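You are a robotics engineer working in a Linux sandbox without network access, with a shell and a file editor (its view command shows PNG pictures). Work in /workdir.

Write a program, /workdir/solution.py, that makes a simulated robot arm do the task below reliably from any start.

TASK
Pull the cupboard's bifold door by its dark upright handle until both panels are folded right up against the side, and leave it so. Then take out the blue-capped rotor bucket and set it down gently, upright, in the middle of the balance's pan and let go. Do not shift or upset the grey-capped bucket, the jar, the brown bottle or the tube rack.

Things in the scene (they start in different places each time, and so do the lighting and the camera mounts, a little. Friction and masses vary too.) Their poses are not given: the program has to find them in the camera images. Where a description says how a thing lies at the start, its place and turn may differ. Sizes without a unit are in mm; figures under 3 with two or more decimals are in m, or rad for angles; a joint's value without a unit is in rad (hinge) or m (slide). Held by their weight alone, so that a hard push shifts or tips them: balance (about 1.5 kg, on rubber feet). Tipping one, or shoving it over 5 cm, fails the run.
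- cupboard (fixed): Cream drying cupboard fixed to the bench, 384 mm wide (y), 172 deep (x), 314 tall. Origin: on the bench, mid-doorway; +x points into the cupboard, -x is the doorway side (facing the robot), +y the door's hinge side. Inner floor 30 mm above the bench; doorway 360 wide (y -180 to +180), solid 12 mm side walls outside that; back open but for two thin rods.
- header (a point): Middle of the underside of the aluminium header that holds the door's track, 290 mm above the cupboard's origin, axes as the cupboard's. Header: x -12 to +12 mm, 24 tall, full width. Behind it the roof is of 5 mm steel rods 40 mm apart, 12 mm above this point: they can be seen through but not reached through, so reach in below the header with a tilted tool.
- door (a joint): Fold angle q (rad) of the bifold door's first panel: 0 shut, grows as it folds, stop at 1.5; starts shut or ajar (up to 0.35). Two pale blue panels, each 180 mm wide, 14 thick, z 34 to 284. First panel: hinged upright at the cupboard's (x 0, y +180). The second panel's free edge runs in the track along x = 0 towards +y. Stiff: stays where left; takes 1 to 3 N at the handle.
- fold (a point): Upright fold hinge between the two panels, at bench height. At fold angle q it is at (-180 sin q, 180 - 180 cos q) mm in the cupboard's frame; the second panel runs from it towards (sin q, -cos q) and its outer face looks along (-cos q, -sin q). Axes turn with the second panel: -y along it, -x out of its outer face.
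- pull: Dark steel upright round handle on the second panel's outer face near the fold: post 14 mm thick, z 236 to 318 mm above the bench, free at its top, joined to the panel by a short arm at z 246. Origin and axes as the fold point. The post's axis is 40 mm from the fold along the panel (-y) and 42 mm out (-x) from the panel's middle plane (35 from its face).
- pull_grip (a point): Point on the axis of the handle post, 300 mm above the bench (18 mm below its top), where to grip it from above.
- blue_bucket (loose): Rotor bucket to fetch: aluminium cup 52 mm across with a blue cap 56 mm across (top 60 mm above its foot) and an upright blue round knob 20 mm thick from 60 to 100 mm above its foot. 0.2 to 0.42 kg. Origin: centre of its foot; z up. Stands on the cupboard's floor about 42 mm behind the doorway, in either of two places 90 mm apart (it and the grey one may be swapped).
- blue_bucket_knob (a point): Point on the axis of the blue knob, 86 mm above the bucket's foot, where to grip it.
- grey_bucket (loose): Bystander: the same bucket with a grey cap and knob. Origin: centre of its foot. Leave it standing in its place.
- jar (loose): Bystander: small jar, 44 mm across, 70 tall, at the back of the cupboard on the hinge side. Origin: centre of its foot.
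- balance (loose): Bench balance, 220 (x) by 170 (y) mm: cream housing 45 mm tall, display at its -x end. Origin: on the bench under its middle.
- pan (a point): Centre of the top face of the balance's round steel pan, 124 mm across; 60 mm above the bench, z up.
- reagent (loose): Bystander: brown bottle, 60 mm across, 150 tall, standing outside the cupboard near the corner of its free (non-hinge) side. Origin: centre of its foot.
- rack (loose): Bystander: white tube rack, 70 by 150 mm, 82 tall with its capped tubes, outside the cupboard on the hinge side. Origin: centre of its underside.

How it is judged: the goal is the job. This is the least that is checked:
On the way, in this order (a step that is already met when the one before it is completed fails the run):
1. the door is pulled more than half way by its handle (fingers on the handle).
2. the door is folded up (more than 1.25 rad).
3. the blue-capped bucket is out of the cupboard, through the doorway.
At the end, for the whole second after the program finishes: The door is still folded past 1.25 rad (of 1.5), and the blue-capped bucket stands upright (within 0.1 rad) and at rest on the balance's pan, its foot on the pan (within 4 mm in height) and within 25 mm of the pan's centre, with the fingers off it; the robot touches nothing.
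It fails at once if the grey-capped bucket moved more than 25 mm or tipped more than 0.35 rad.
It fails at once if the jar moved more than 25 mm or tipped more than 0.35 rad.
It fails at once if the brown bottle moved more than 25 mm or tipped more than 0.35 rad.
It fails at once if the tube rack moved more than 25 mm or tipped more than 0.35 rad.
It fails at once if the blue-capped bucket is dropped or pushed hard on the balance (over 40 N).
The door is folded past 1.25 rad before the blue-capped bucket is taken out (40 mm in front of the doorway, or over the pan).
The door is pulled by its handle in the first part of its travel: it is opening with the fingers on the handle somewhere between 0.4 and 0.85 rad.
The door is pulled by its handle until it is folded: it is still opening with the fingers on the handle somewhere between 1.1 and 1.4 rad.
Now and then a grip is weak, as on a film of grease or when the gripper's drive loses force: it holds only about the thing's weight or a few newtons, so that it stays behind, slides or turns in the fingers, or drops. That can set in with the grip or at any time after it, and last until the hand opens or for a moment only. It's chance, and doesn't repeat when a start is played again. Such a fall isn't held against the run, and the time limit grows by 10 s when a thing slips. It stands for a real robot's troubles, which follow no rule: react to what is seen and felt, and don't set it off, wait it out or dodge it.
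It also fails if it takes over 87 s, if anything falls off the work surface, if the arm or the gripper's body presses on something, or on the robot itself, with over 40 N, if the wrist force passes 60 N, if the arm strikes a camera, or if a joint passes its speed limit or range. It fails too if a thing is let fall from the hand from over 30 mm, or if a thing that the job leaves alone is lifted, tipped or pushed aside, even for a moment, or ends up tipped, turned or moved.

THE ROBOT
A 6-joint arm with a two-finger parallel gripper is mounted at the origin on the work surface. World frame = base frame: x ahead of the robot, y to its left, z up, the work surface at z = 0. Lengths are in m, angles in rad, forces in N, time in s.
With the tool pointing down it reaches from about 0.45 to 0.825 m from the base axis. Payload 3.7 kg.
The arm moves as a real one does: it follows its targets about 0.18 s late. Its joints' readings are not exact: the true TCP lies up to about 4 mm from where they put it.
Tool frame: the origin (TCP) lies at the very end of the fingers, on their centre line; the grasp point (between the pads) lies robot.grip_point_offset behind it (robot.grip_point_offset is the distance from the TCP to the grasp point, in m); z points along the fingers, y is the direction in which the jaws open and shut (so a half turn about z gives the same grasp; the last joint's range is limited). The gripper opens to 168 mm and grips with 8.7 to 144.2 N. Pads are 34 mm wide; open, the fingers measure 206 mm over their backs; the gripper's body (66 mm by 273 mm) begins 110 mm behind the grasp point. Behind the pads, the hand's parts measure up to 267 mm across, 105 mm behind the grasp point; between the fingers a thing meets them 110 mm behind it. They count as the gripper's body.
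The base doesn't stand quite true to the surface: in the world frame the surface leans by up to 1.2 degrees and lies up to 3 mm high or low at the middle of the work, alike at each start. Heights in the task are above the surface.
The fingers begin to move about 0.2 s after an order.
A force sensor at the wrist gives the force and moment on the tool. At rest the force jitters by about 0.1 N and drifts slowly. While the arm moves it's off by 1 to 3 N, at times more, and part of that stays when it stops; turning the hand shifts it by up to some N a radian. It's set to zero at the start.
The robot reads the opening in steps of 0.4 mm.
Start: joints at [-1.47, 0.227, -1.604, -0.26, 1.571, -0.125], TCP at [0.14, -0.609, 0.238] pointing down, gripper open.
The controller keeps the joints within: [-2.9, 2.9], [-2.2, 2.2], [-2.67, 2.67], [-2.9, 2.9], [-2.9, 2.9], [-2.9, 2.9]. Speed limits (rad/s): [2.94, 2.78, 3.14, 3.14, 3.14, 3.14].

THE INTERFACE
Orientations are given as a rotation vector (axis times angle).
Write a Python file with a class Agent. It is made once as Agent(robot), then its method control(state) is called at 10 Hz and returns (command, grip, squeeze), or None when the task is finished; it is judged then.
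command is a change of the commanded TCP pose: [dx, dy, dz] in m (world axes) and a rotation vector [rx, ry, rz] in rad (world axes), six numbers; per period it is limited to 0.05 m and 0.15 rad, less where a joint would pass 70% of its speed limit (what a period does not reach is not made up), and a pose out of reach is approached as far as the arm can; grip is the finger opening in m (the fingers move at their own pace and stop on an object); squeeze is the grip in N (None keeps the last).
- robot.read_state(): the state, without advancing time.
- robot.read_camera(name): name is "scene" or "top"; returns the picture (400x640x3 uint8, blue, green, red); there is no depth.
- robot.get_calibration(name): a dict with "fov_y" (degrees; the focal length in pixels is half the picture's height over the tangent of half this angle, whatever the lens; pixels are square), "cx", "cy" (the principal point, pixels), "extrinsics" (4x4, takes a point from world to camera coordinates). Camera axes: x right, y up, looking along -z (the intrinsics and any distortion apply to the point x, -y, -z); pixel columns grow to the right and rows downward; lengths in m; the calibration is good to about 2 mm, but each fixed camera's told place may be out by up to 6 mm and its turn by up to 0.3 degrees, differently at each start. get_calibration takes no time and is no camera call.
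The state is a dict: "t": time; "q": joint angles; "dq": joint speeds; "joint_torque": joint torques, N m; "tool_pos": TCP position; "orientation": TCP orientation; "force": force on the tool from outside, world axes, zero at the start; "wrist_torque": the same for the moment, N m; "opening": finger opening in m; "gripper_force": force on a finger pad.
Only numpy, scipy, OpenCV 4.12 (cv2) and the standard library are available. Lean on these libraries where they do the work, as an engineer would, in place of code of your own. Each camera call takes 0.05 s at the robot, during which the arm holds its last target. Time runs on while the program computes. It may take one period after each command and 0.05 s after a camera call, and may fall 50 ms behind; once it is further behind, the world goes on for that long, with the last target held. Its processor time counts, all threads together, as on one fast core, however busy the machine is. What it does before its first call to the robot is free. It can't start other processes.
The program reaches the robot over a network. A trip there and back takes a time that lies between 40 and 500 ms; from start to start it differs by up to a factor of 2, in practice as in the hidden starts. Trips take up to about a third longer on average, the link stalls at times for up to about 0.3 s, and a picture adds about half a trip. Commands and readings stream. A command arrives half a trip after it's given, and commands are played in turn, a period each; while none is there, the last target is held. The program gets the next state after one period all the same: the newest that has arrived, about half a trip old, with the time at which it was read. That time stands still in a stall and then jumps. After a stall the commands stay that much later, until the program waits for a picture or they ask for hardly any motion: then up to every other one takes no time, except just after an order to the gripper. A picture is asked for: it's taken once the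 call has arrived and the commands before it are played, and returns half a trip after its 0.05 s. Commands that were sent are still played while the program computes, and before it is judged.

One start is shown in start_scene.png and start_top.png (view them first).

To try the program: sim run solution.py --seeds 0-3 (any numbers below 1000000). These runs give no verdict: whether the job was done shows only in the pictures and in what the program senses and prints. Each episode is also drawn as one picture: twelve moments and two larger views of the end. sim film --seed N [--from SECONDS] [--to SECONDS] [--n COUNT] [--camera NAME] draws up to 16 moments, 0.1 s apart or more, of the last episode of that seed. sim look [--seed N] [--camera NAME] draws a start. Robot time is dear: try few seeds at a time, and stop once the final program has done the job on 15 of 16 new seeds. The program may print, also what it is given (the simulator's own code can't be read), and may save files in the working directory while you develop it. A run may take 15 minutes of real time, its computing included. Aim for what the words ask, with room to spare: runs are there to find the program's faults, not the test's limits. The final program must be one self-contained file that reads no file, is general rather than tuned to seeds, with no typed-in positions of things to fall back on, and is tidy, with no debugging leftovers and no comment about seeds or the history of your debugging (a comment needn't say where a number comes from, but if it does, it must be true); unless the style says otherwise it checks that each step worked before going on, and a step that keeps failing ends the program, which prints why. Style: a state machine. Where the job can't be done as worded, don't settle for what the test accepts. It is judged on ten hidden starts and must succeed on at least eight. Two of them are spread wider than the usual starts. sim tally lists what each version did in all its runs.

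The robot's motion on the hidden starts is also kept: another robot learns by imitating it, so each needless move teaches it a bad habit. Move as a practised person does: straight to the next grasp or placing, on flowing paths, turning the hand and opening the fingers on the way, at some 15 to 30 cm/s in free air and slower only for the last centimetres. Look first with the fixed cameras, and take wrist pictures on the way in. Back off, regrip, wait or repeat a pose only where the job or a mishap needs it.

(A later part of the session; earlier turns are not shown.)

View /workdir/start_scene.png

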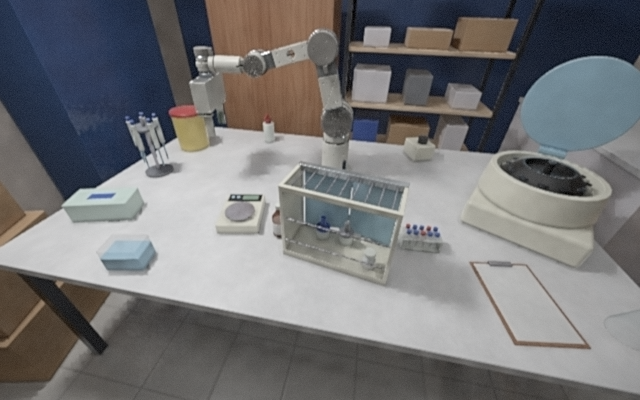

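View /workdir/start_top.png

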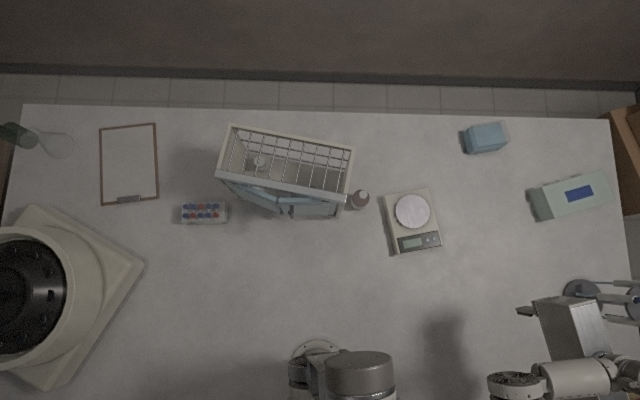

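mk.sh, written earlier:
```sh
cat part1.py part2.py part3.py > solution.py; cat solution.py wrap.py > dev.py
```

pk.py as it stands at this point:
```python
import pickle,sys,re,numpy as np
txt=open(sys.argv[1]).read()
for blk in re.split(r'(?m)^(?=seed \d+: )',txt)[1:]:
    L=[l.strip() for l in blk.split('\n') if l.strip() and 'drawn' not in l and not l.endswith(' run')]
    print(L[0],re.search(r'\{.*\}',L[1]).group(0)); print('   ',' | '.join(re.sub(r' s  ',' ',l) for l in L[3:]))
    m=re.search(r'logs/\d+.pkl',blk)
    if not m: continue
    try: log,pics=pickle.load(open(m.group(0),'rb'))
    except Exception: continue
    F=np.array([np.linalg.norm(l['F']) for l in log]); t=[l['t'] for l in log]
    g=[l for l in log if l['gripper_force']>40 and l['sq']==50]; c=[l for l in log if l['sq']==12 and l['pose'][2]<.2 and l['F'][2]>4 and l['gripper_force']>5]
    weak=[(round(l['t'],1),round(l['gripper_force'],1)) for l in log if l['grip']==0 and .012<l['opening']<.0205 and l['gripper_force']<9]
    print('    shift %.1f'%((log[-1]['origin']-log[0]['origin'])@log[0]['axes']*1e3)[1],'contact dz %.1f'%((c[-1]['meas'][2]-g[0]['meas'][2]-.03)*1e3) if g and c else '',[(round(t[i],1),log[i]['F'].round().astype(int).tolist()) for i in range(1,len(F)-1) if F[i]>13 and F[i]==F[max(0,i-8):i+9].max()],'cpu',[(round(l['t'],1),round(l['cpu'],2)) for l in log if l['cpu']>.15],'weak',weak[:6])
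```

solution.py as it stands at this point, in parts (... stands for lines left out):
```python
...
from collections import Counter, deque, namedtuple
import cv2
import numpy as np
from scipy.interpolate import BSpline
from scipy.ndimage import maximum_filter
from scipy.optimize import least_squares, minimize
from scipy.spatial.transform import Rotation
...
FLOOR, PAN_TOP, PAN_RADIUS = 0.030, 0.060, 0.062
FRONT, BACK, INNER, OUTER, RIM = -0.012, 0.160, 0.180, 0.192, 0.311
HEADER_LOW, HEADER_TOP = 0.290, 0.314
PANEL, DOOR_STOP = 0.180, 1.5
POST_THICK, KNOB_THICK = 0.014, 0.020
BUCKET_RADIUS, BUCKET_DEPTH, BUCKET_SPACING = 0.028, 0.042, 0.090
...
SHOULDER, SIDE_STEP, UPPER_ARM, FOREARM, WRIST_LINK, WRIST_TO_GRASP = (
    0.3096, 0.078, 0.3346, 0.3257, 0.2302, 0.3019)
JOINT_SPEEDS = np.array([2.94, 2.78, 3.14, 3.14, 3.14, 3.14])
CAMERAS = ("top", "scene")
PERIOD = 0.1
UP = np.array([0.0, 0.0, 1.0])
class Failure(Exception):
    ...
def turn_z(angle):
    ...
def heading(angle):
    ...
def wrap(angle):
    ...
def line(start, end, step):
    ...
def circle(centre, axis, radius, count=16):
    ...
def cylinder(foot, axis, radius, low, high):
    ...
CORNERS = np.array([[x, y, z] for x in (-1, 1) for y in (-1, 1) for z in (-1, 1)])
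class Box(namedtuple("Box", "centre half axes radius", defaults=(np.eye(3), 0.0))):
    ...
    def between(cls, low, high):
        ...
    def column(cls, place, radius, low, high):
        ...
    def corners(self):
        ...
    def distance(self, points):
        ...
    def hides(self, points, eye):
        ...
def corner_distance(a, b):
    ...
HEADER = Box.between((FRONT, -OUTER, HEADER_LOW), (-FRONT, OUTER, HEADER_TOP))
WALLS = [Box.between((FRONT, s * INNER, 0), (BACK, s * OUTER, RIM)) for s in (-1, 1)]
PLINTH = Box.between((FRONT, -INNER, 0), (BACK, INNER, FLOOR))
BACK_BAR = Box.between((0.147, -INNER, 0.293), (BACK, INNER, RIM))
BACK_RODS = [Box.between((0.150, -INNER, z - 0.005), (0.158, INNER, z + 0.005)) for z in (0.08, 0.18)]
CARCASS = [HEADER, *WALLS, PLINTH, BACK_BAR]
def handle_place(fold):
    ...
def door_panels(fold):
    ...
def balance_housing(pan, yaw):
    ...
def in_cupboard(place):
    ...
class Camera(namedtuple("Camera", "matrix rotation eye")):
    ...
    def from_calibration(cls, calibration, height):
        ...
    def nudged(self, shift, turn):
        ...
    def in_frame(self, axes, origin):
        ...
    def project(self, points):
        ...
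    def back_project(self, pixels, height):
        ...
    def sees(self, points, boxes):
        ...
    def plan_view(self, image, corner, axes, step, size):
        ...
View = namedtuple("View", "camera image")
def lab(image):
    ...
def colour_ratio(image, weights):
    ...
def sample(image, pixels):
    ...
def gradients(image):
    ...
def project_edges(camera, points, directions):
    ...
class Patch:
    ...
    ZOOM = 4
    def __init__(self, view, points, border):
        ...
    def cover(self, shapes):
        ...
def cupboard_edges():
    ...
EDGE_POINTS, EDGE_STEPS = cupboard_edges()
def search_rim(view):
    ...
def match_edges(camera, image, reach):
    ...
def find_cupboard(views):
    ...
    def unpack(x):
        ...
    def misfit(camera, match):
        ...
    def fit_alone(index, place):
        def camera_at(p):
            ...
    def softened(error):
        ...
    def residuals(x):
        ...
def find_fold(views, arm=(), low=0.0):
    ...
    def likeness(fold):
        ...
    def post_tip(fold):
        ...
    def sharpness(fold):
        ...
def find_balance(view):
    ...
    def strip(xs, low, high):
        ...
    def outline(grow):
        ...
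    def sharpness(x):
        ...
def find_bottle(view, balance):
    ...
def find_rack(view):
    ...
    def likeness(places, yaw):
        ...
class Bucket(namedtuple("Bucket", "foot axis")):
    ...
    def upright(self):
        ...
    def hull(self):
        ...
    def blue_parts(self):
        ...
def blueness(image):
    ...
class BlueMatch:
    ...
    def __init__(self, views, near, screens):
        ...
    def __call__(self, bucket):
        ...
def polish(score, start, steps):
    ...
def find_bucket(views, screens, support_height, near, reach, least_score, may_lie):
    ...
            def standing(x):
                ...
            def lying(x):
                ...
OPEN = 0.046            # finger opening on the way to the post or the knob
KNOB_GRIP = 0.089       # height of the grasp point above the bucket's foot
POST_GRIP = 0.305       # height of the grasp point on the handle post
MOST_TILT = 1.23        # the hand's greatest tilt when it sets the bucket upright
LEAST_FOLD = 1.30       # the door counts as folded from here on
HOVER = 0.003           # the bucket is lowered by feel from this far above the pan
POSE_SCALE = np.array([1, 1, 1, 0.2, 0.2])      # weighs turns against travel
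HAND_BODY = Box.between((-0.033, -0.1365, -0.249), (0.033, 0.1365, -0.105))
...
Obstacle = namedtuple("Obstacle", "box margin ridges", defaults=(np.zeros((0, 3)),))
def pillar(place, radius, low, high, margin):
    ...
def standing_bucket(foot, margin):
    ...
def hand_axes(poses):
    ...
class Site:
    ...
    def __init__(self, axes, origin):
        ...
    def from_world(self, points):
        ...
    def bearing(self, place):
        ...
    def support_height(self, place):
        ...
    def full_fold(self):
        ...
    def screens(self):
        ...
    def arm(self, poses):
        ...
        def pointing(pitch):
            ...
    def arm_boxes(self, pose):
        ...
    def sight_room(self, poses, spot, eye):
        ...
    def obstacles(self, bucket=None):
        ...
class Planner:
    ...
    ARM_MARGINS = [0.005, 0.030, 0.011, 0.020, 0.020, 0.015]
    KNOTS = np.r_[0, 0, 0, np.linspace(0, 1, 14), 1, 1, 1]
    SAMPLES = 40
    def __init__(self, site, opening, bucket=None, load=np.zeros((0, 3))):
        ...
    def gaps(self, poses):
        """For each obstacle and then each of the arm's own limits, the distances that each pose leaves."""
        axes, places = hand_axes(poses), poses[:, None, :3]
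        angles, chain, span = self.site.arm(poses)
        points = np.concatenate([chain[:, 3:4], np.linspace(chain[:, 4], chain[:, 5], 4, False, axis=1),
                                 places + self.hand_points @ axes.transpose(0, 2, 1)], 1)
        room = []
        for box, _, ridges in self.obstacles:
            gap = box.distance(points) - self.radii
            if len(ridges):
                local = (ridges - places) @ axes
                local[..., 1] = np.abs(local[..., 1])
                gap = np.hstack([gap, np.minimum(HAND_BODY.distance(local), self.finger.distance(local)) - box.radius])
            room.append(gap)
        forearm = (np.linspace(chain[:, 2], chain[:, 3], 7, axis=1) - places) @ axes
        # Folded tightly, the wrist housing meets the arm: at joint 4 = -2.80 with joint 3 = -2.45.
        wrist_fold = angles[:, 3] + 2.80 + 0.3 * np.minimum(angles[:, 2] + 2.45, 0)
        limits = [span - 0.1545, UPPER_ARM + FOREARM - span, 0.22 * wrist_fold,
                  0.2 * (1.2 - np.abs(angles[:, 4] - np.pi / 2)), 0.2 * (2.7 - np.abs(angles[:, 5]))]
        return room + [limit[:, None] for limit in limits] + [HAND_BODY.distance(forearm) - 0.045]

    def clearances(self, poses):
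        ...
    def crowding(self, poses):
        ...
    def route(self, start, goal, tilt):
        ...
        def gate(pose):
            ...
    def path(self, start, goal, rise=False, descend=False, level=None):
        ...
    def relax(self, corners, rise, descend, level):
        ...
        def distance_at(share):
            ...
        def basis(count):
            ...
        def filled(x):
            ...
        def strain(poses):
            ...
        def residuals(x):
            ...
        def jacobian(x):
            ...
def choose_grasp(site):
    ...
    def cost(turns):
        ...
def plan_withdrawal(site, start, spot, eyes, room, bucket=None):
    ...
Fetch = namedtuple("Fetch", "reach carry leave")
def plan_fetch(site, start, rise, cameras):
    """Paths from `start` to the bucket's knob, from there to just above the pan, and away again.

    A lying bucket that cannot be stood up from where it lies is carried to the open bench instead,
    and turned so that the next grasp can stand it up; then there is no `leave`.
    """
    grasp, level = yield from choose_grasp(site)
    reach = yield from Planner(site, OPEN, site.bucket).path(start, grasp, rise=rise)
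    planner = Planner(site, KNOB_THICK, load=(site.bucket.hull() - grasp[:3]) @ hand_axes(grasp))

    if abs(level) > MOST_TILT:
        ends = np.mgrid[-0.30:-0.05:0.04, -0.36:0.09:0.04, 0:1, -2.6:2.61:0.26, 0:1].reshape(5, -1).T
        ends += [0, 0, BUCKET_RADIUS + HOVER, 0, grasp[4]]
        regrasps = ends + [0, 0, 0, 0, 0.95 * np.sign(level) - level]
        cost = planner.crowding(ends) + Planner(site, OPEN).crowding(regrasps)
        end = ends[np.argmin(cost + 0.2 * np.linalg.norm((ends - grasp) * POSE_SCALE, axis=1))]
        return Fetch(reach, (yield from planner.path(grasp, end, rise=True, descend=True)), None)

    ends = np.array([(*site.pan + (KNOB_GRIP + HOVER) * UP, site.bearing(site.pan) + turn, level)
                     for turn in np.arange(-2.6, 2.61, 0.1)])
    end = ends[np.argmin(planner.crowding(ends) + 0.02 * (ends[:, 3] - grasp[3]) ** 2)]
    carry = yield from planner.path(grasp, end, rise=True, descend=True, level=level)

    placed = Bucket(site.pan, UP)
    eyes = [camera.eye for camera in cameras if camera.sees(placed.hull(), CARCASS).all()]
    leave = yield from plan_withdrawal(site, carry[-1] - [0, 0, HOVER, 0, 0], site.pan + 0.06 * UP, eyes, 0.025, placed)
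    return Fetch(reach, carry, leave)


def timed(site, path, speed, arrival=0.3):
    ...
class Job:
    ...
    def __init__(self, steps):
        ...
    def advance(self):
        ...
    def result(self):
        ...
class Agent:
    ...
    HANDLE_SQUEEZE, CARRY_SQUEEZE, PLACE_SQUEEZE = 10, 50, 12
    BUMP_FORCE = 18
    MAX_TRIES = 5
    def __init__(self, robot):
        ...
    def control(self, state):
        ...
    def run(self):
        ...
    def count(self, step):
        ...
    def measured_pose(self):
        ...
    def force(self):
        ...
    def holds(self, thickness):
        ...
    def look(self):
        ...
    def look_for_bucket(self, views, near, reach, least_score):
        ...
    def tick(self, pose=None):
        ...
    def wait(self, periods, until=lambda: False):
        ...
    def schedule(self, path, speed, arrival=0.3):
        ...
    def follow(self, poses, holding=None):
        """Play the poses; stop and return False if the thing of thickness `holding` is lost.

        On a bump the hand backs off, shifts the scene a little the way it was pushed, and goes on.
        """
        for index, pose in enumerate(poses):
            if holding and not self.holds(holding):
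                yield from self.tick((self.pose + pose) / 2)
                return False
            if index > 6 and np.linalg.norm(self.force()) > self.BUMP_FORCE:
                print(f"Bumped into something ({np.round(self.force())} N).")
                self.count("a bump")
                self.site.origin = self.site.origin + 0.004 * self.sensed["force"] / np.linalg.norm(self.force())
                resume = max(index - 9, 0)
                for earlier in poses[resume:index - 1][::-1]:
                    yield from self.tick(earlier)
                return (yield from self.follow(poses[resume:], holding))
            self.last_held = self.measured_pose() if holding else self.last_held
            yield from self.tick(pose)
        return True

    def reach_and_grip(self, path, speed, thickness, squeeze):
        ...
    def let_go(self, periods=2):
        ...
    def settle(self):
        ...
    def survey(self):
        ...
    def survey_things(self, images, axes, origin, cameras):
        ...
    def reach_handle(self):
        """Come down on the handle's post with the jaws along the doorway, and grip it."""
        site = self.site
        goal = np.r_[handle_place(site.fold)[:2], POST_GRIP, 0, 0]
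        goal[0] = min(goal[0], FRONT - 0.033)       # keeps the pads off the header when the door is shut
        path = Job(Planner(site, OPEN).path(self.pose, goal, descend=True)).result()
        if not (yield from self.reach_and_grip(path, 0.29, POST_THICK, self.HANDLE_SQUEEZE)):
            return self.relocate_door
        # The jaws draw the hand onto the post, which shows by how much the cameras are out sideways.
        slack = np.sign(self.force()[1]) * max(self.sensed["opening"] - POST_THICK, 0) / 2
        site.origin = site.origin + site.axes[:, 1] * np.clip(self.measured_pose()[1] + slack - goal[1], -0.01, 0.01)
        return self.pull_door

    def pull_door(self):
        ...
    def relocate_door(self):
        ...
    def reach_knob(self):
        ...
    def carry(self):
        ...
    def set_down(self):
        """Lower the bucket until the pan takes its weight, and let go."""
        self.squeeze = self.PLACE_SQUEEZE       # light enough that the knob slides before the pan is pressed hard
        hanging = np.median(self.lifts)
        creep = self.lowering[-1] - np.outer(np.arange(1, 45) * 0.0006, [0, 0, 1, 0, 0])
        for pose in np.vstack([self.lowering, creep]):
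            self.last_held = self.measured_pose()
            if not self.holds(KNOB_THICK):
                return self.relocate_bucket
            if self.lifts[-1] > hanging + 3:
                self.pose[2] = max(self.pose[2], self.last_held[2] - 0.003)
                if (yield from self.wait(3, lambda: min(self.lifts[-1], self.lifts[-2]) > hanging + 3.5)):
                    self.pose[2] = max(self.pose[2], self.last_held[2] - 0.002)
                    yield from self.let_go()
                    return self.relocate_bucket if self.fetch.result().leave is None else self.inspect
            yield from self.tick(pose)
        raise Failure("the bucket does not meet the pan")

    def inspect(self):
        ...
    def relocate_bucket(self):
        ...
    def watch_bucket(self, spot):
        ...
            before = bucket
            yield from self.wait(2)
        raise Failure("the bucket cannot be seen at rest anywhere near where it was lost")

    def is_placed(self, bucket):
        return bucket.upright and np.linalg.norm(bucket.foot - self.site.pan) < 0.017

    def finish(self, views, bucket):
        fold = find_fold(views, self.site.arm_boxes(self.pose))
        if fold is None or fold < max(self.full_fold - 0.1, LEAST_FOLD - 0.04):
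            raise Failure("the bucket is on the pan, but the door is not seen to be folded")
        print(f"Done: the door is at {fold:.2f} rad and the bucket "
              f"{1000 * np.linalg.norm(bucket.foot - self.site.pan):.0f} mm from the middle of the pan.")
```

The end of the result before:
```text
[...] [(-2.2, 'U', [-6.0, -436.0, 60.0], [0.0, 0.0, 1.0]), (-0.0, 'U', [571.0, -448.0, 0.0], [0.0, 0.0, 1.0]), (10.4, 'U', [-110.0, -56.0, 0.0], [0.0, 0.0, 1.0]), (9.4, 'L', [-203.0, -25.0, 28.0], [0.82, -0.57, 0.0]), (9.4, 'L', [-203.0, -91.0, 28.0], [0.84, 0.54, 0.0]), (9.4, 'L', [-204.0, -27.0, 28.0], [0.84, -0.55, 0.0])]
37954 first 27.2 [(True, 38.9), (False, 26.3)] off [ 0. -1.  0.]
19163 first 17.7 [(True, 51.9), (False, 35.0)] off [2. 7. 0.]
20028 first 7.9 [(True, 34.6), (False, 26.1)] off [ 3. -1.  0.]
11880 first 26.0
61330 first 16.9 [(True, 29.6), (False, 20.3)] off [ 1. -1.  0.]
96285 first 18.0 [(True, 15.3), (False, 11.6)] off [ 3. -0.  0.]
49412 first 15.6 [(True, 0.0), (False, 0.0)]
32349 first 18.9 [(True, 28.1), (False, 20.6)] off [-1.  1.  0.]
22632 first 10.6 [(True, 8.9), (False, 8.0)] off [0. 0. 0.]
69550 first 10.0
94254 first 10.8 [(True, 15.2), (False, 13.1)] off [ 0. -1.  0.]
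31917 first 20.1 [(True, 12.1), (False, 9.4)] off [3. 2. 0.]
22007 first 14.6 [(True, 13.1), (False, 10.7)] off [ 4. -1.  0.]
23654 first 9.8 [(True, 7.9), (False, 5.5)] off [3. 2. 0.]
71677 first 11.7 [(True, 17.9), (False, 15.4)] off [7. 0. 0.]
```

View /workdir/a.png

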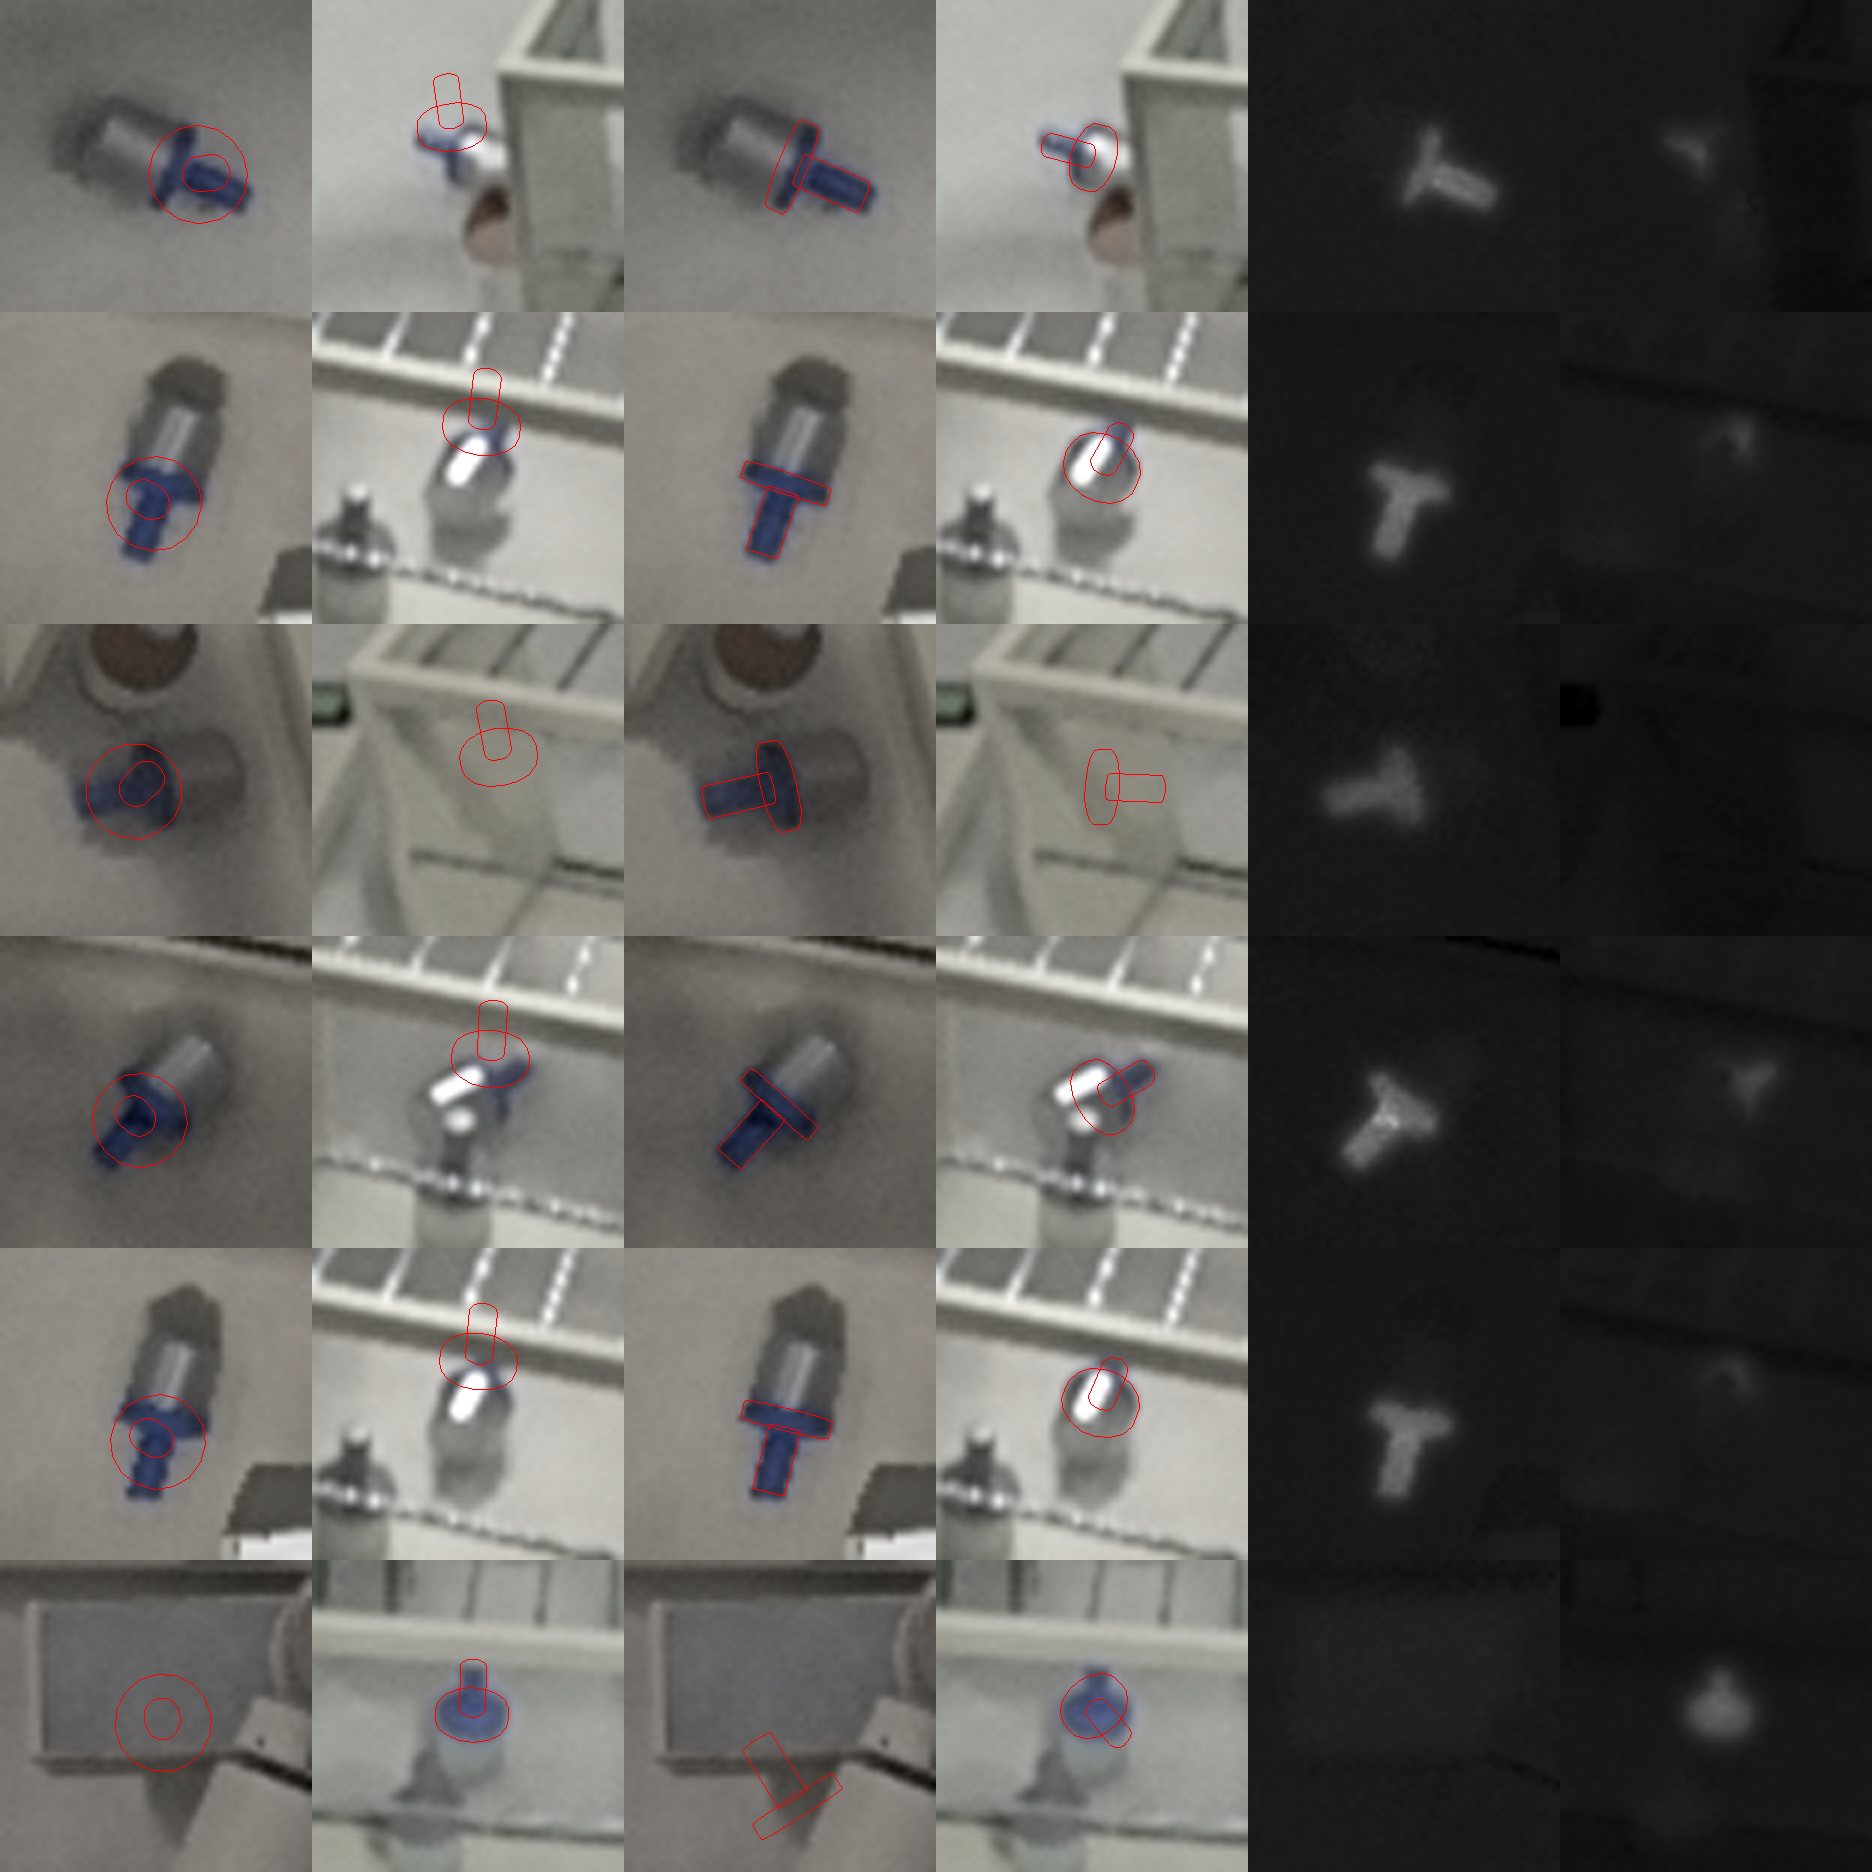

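```bash
cd /workdir && python3 - <<'E'
s=open('part2.py').read()
s=s.replace('''    eyes = [camera.eye for camera in cameras if camera.sees(placed.hull(), CARCASS).all()]
    leave = yield from plan_withdrawal(site, carry[-1] - [0, 0, HOVER, 0, 0], site.pan + 0.06 * UP, eyes, 0.025, placed)
''','''    eyes = [camera.eye for camera in cameras if camera.sees(placed.hull(), CARCASS).all()] or [cameras[0].eye]
    release = carry[-1] - [0, 0, HOVER, 0, 0]
    leave = yield from plan_withdrawal(site, release, site.pan + 0.06 * UP, eyes, 0.025, placed)
''')
s=s.replace('''        room = []
        for box, _, ridges''','''        room = []
        for box, _, ridges''')
open('part2.py','w').write(s)
s=open('part3.py').read()
s=s.replace('''        site.origin = site.origin + site.axes[:, 1] * np.clip(self.measured_pose()[1] + slack - goal[1], -0.01, 0.01)
''','''        error = self.measured_pose()[1] + slack - goal[1]
        site.origin = site.origin + site.axes[:, 1] * np.clip(error, -0.01, 0.01)
''')
s=s.replace('"""Lower the bucket until the pan takes its weight, and let go."""','"""Lower the bucket until its weight is taken, and let go."""')
s=s.replace('raise Failure("the bucket does not meet the pan")','raise Failure("the bucket meets nothing where it should be set down")')
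s=s.replace('''            self.last_held = self.measured_pose() if holding else self.last_held
''','''            if holding:
                self.last_held = self.measured_pose()
''')
s=s.replace('''    def finish(self, views, bucket):
''','''    def finish(self, views, bucket):
        """Check the door once more and report; there is no next state."""
''')
open('part3.py','w').write(s)
E
sh mk.sh; awk 'length>118{print FILENAME": "FNR": "length}' solution.py; python3 -m pyflakes solution.py 2>&1 | head; python3 - <<'E'
import ast,re
s=open('/workdir/solution.py').read(); t=ast.parse(s)
names=set()
for n in ast.walk(t):
    if isinstance(n,(ast.FunctionDef,ast.ClassDef)): names.add(n.name)
    if isinstance(n,ast.Name) and isinstance(n.ctx,ast.Store): names.add(n.id)
    if isinstance(n,ast.alias): names.add(n.asname or n.name)
print([n for n in names if len(re.findall(r'\b'+n+r'\b',s))<2])
E
grep -n "#" solution.py | grep -v "# ---"; OMP_NUM_THREADS=1 python3 t11.py | cut -c1-150 | head -20
```

```text
solution.py: 407: 119
solution.py: 712: 119
['__call__', 'Agent']
19:# Sizes of the things.
27:# Sizes of the arm.
521:                # On its side the blue parts form a T, which fits fairly well at a third of a turn too.
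534:OPEN = 0.046            # finger opening on the way to the post or the knob
535:KNOB_GRIP = 0.089       # height of the grasp point above the bucket's foot
536:POST_GRIP = 0.305       # height of the grasp point on the handle post
537:MOST_TILT = 1.23        # the hand's greatest tilt when it sets the bucket upright
538:LEAST_FOLD = 1.30       # the door counts as folded from here on
539:HOVER = 0.003           # the bucket is lowered by feel from this far above the pan
540:POSE_SCALE = np.array([1, 1, 1, 0.2, 0.2])      # weighs turns against travel
543:# A solid to keep `margin` away from; `ridges` are the points of it that could meet a flat of the hand.
569:        self.neighbours = []    # where the grey bucket may stand
593:        # The less the door folds, the less room the hand has, so the less of a gap is asked for.
715:        # Folded tightly, the wrist housing meets the arm: at joint 4 = -2.80 with joint 3 = -2.45.
781:        # Next to its ends a path can be no roomier than they are.
831:    # Rows of yaw, tilt, and the turn about the jaws that stands the bucket up.
959:        self.place = np.array(self.sensed["tool_pos"])              # the commanded TCP, in the world
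964:        self.lifts = deque(maxlen=12)                               # the latest upward forces
989:    # Sensing
1010:    # Moving
1086:    # States
1119:        # The cameras judge its depth in the cupboard no better than the description does.
1129:        goal[0] = min(goal[0], FRONT - 0.033)       # keeps the pads off the header when the door is shut
1133:        # The jaws draw the hand onto the post, which shows by how much the cameras are out sideways.
1199:        self.squeeze = self.PLACE_SQUEEZE       # light enough that the knob slides before the pan is pressed hard
tight 34 [0.495, 0.367, -0.154, -0.072, 0.501, 0.643] 8 3 cpu 2.2
tight 150 [0.495, 0.405, 0.171, -0.077, 0.523, 0.532] 7 -1 cpu 1.6
tight 230 [0.496, 0.135, 0.248, 0.017, 0.534, 0.739] 7 2 cpu 2.1
tight 22 [0.498, 0.161, 0.064, -0.079, 0.537, 0.514] 9 1 cpu 1.0
tight 164 [0.5, 0.031, -0.08, 0.011, 0.541, 0.607] 8 3 cpu 1.5
tight 53 [0.498, 0.267, -0.101, 0.016, 0.541, 0.78] 4 2 cpu 1.8
tight 9 [0.502, 0.084, -0.009, 0.016, 0.543, 0.633] 7 2 cpu 2.3
tight 214 [0.501, 0.074, -0.271, 0.016, 0.544, 0.706] 7 3 cpu 1.0
tight 112 [0.503, 0.349, 0.179, 0.016, 0.545, 0.607] 7 2 cpu 1.4
tight 132 [0.504, 0.323, 0.147, 0.012, 0.546, 0.645] 9 3 cpu 1.5
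```

```bash
cd /workdir && sim run solution.py --seeds 100-103 | grep -v drawn; sim tally | tail -1
```

```text
seed 100: ran (19.17 s, 1.23 s of it while the program computed)
  peaks (forces smoothed over 0.04 s; joint_speed as a share of its limit): {'wrist_N': 11.35, 'joint_speed': 0.5}
  printed:
      0.0 s  survey
      0.0 s  reach_handle
      5.6 s  pull_door
      7.7 s  reach_knob
     11.2 s  carry
     14.6 s  set_down
     15.8 s  inspect
    Done: the door is at 1.50 rad and the bucket 3 mm from the middle of the pan.
seed 101: ran (19.98 s, 0.98 s of it while the program computed)
  peaks (forces smoothed over 0.04 s; joint_speed as a share of its limit): {'wrist_N': 15.43, 'joint_speed': 0.5}
  printed:
      0.0 s  survey
      0.0 s  reach_handle
      5.8 s  pull_door
      8.2 s  reach_knob
     11.8 s  carry
     14.6 s  set_down
     16.4 s  inspect
    Done: the door is at 1.50 rad and the bucket 2 mm from the middle of the pan.
seed 102: ran (21.13 s, 1.38 s of it while the program computed)
  peaks (forces smoothed over 0.04 s; joint_speed as a share of its limit): {'wrist_N': 15.81, 'joint_speed': 0.49}
  printed:
      0.0 s  survey
    The tube rack lets the door fold to 1.49 rad only.
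      0.0 s  reach_handle
      5.9 s  pull_door
      8.2 s  reach_knob
     12.0 s  carry
     15.4 s  set_down
     17.2 s  inspect
    Done: the door is at 1.49 rad and the bucket 4 mm from the middle of the pan.
seed 103: ran (18.42 s, 0.72 s of it while the program computed)
  peaks (forces smoothed over 0.04 s; joint_speed as a share of its limit): {'wrist_N': 15.61, 'joint_speed': 0.49}
  printed:
      0.0 s  survey
    The tube rack lets the door fold to 1.44 rad only.
      0.0 s  reach_handle
      4.9 s  pull_door
      6.9 s  reach_knob
     10.4 s  carry
     13.8 s  set_down
     15.2 s  inspect
    Done: the door is at 1.44 rad and the bucket 1 mm from the middle of the pan.
4 run
version 14, solution.py as it stands: 4 runs, on seeds 100-103; peak wrist force 16 N, highest fall 0 mm, largest shift of a thing to be left alone 0 mm
```

```bash
cd /workdir && cat > c.py <<'E'
import sys,re
for blk in re.split(r'(?m)^(?=seed \d+: )',sys.stdin.read())[1:]:
    L=[l.strip() for l in blk.split('\n') if l.strip() and 'drawn' not in l and not l.endswith(' run')]
    print(L[0],re.search(r'\{.*\}',L[1]).group(0)); print('   ',' | '.join(l.replace(' s  ',' ') for l in L[3:]))
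E
sim run solution.py --seeds 104-109 > o.txt; python3 c.py < o.txt; sim tally | tail -1
```

```text
seed 104: ran (18.12 s, 0.91 s of it while the program computed) {'wrist_N': 12.62, 'joint_speed': 0.49}
    0.0 survey | 0.0 reach_handle | 5.5 pull_door | 7.8 reach_knob | 11.1 carry | 13.3 set_down | 15.1 inspect | Done: the door is at 1.49 rad and the bucket 4 mm from the middle of the pan.
seed 105: ran (19.1 s, 0.81 s of it while the program computed) {'wrist_N': 13.97, 'joint_speed': 0.49}
    0.0 survey | 0.0 reach_handle | 5.6 pull_door | 7.9 reach_knob | 11.4 carry | 14.1 set_down | 15.9 inspect | Done: the door is at 1.50 rad and the bucket 2 mm from the middle of the pan.
seed 106: ran (19.34 s, 1.37 s of it while the program computed) {'wrist_N': 15.34, 'joint_speed': 0.48}
    0.0 survey | 0.0 reach_handle | 5.8 pull_door | 8.0 reach_knob | 11.6 carry | 13.9 set_down | 15.9 inspect | Done: the door is at 1.50 rad and the bucket 1 mm from the middle of the pan.
seed 107: ran (18.16 s, 0.99 s of it while the program computed) {'wrist_N': 23.23, 'joint_speed': 0.49}
    0.0 survey | The tube rack lets the door fold to 1.36 rad only. | 0.0 reach_handle | 5.2 pull_door | 7.3 reach_knob | 10.8 carry | 13.1 set_down | 14.5 inspect | Done: the door is at 1.38 rad and the bucket 3 mm from the middle of the pan.
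seed 108: ran (19.0 s, 0.82 s of it while the program computed) {'wrist_N': 14.06, 'joint_speed': 0.49}
    0.0 survey | 0.0 reach_handle | 5.5 pull_door | 7.8 reach_knob | 11.2 carry | 13.6 set_down | 15.6 inspect | Done: the door is at 1.50 rad and the bucket 4 mm from the middle of the pan.
seed 109: ran (25.33 s, 1.83 s of it while the program computed) {'wrist_N': 13.22, 'joint_speed': 0.5}
    0.0 survey | 0.0 reach_handle | 5.9 pull_door | 8.2 reach_knob | 11.8 carry | 12.7 relocate_bucket | The bucket is neither in the fingers nor on the pan. | It stands at [0.041 0.015 0.03 ] in the cupboard's frame. | 13.2 reach_knob | 16.7 carry | 19.9 set_down | 21.8 inspect | Done: the door is at 1.50 rad and the bucket 3 mm from the middle of the pan.
version 14, solution.py as it stands: 10 runs, on seeds 100-109; peak wrist force 23 N, highest fall 0 mm, largest shift of a thing to be left alone 0 mm
```

```bash
cd /workdir && sim run solution.py --seeds 110-115 > o2.txt; python3 c.py < o2.txt; sim tally | tail -1; grep drawn o.txt o2.txt
```

```text
seed 110: ran (19.84 s, 0.92 s of it while the program computed) {'wrist_N': 15.06, 'joint_speed': 0.49}
    0.0 survey | 0.0 reach_handle | 5.5 pull_door | 7.7 reach_knob | 11.2 carry | 14.4 set_down | 16.6 inspect | Done: the door is at 1.50 rad and the bucket 4 mm from the middle of the pan.
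seed 111: ran (18.47 s, 0.98 s of it while the program computed) {'wrist_N': 20.4, 'joint_speed': 0.49}
    0.0 survey | The tube rack lets the door fold to 1.46 rad only. | 0.0 reach_handle | 5.6 pull_door | 7.7 reach_knob | 10.9 carry | 13.8 set_down | 15.1 inspect | Done: the door is at 1.46 rad and the bucket 3 mm from the middle of the pan.
seed 112: ran (19.79 s, 0.82 s of it while the program computed) {'wrist_N': 16.6, 'joint_speed': 0.49}
    0.0 survey | 0.0 reach_handle | 5.4 pull_door | 7.9 reach_knob | 11.4 carry | 14.1 set_down | 16.2 inspect | Done: the door is at 1.49 rad and the bucket 2 mm from the middle of the pan.
seed 113: ran (18.62 s, 0.99 s of it while the program computed) {'wrist_N': 12.19, 'joint_speed': 0.49}
    0.0 survey | 0.0 reach_handle | 5.7 pull_door | 8.0 reach_knob | 11.3 carry | 13.6 set_down | 15.4 inspect | Done: the door is at 1.50 rad and the bucket 5 mm from the middle of the pan.
seed 114: ran (19.04 s, 0.91 s of it while the program computed) {'wrist_N': 17.61, 'joint_speed': 0.5}
    0.0 survey | The tube rack lets the door fold to 1.41 rad only. | 0.0 reach_handle | 5.1 pull_door | 7.2 reach_knob | 10.7 carry | 13.5 set_down | 15.5 inspect | Done: the door is at 1.41 rad and the bucket 1 mm from the middle of the pan.
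seed 115: ran (19.79 s, 0.96 s of it while the program computed) {'wrist_N': 22.41, 'joint_speed': 0.49}
    0.0 survey | 0.0 reach_handle | 5.7 pull_door | 8.1 reach_knob | 11.5 carry | 14.6 set_down | 16.5 inspect | Done: the door is at 1.50 rad and the bucket 1 mm from the middle of the pan.
version 14, solution.py as it stands: 16 runs, on seeds 100-115; peak wrist force 23 N, highest fall 0 mm, largest shift of a thing to be left alone 0 mm
o.txt:seed 104 drawn, picture: /workdir/pics/film_96_104.png
o.txt:seed 105 drawn, picture: /workdir/pics/film_96_105.png
o.txt:seed 106 drawn, picture: /workdir/pics/film_96_106.png
o.txt:seed 107 drawn, picture: /workdir/pics/film_96_107.png
o.txt:seed 108 drawn, picture: /workdir/pics/film_96_108.png
o.txt:seed 109 drawn, picture: /workdir/pics/film_96_109.png
o2.txt:seed 110 drawn, picture: /workdir/pics/film_102_110.png
o2.txt:seed 111 drawn, picture: /workdir/pics/film_102_111.png
o2.txt:seed 112 drawn, picture: /workdir/pics/film_102_112.png
o2.txt:seed 113 drawn, picture: /workdir/pics/film_102_113.png
o2.txt:seed 114 drawn, picture: /workdir/pics/film_102_114.png
o2.txt:seed 115 drawn, picture: /workdir/pics/film_102_115.png
```

```bash
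cd /workdir && python3 - <<'E'
import cv2,glob,numpy as np
ims=[]
for s in range(100,116):
    im=cv2.imread(sorted(glob.glob('pics/film_*_%d.png'%s))[-1])[675:,600:]
    c=cv2.resize(im[130:400,130:470],(476,378),interpolation=cv2.INTER_CUBIC); cv2.putText(c,str(s),(4,20),0,.7,(0,255,255),2); ims.append(c)
cv2.imwrite('ends.png',np.vstack([np.hstack(ims[i:i+4]) for i in range(0,16,4)]))
E
sim tally; grep -nE "open\(|pickle|seed|import " solution.py; wc -l solution.py
```

View /workdir/ends.png

```text
versions 1-2: 16 runs
version 3, probe2.py: 1 runs, on seeds 1; peak wrist force 1 N, highest fall 0 mm, largest shift of a thing to be left alone 0 mm
version 4, probe3.py: 1 runs, on seeds 1; peak wrist force 1 N, highest fall 0 mm, largest shift of a thing to be left alone 0 mm
version 5, dev.py: 2 runs, on seeds 0-1; peak wrist force 20 N, highest fall 0 mm, largest shift of a thing to be left alone 0 mm
version 6, probe.py: 40 runs, on seeds 16-55; peak wrist force 0 N, highest fall 0 mm, largest shift of a thing to be left alone 0 mm
version 7, dev.py: 4 runs, on seeds 8,13,22,25; peak wrist force 31 N, highest fall 0 mm, largest shift of a thing to be left alone 6 mm
version 8, dev.py: 8 runs, on seeds 16-23; peak wrist force 36 N, highest fall 0 mm, largest shift of a thing to be left alone 0 mm
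version 9, dev.py: 4 runs, on seeds 19,24-25,48; peak wrist force 31 N, highest fall 0 mm, largest shift of a thing to be left alone 0 mm
version 10, devslip.py: 2 runs, on seeds 16-17; peak wrist force 28 N, highest fall 0 mm, largest shift of a thing to be left alone 0 mm
version 11, devslip.py: 3 runs, on seeds 18,20-21; peak wrist force 25 N, highest fall 35 mm, largest shift of a thing to be left alone 0 mm
version 12, devslip.py: 2 runs, on seeds 18,21; peak wrist force 25 N, highest fall 35 mm, largest shift of a thing to be left alone 0 mm
version 13, devslip.py: 3 runs, on seeds 16,18,22; peak wrist force 67 N, highest fall 54 mm, largest shift of a thing to be left alone 0 mm
version 14, solution.py as it stands: 16 runs, on seeds 100-115; peak wrist force 23 N, highest fall 0 mm, largest shift of a thing to be left alone 0 mm
8:from collections import Counter, deque, namedtuple
10:import cv2
11:import numpy as np
12:from scipy.interpolate import BSpline
13:from scipy.ndimage import maximum_filter
14:from scipy.optimize import least_squares, minimize
15:from scipy.spatial.transform import Rotation
1271 solution.py
```

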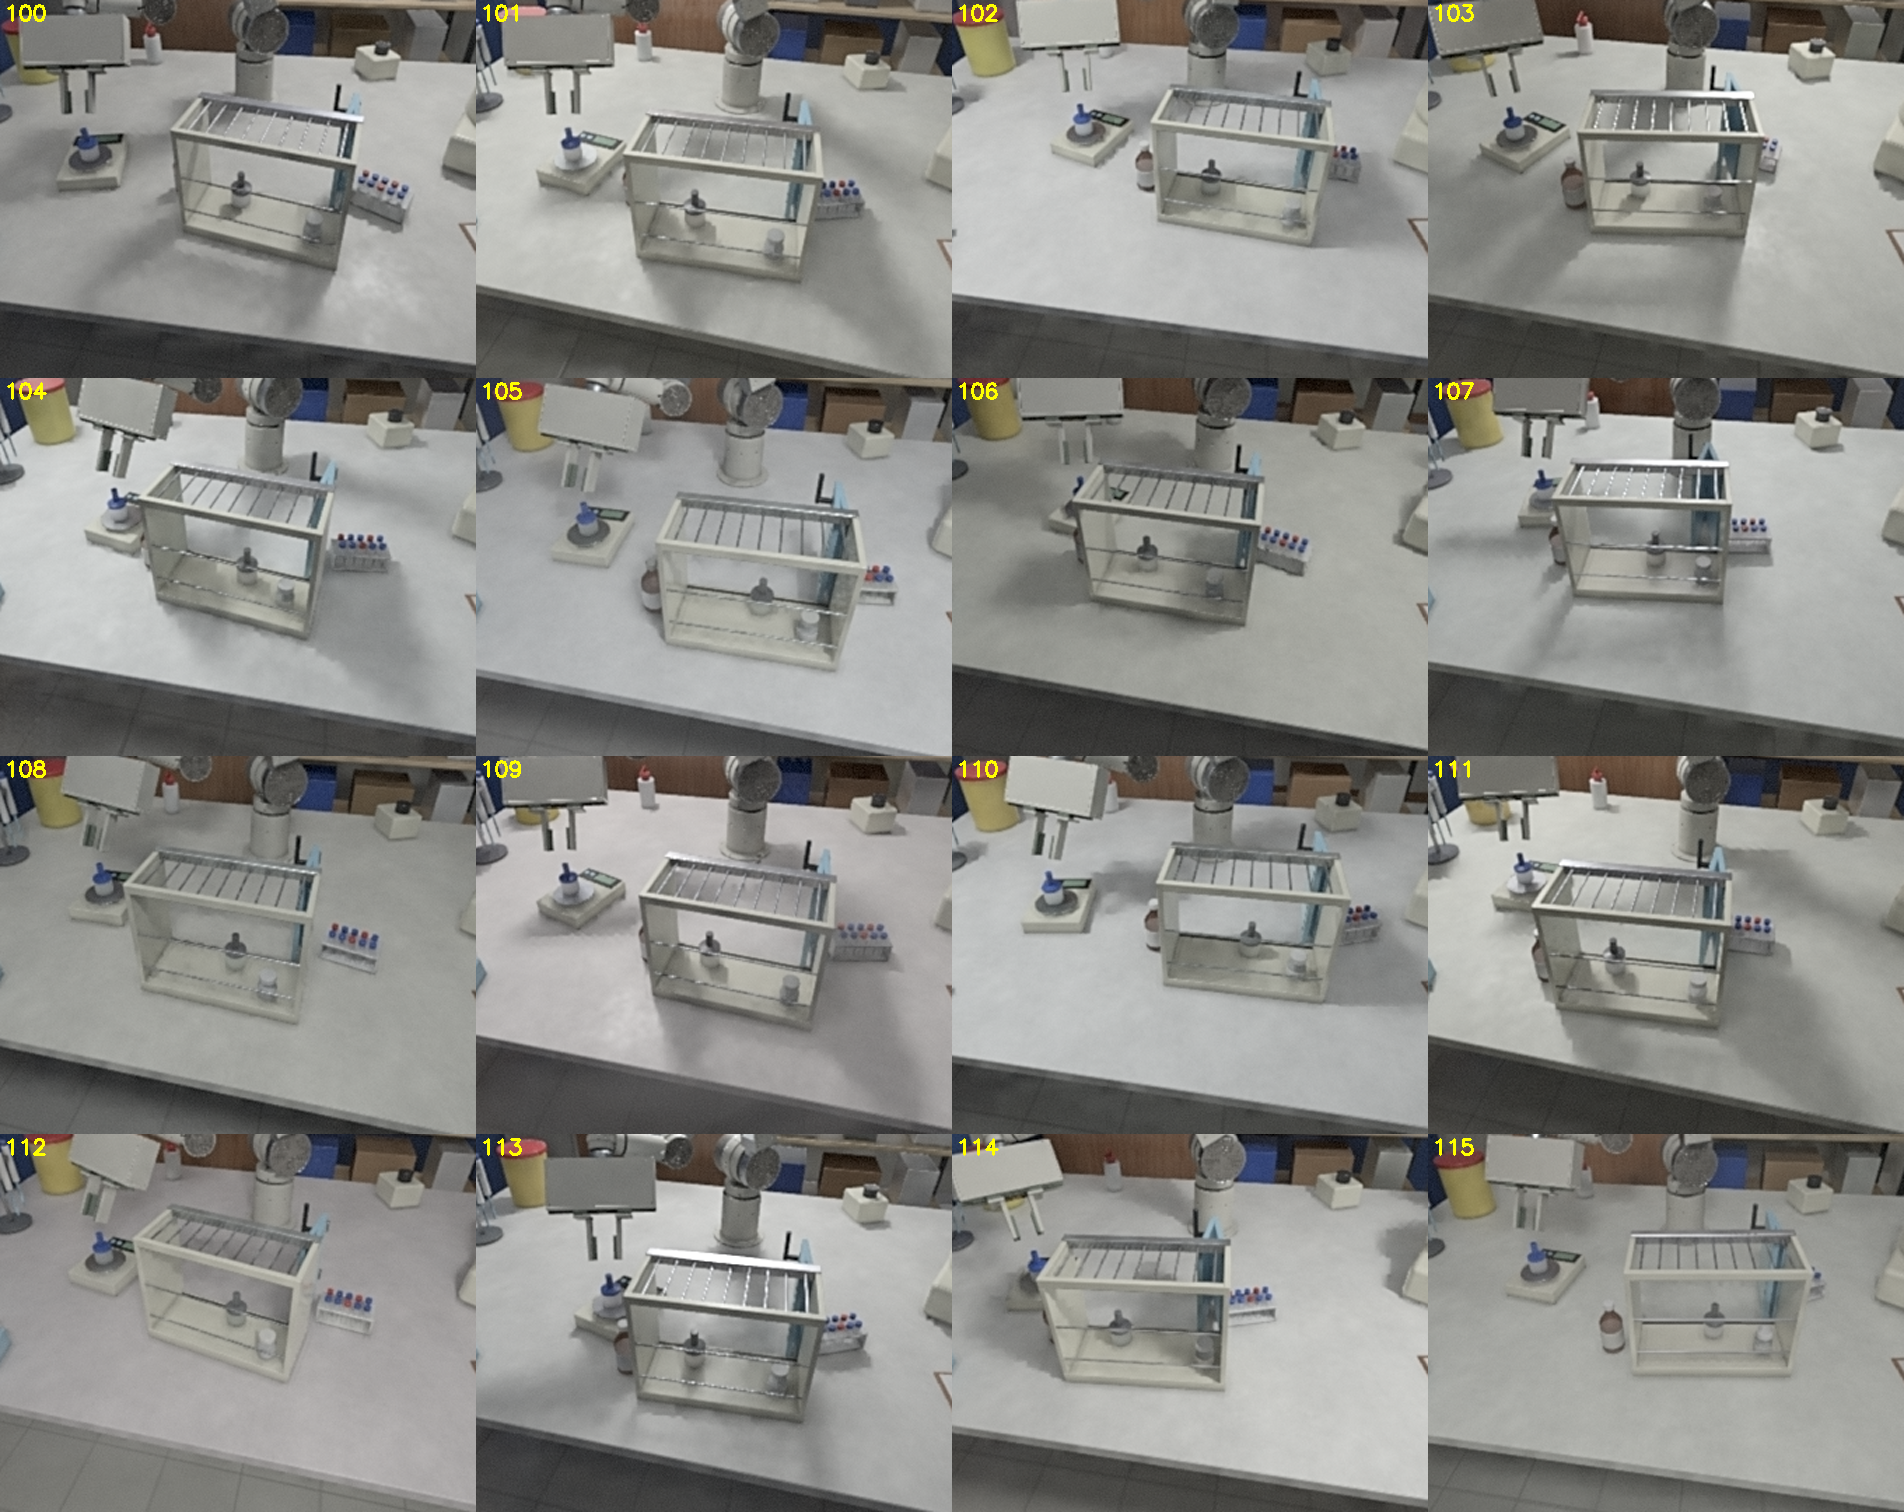

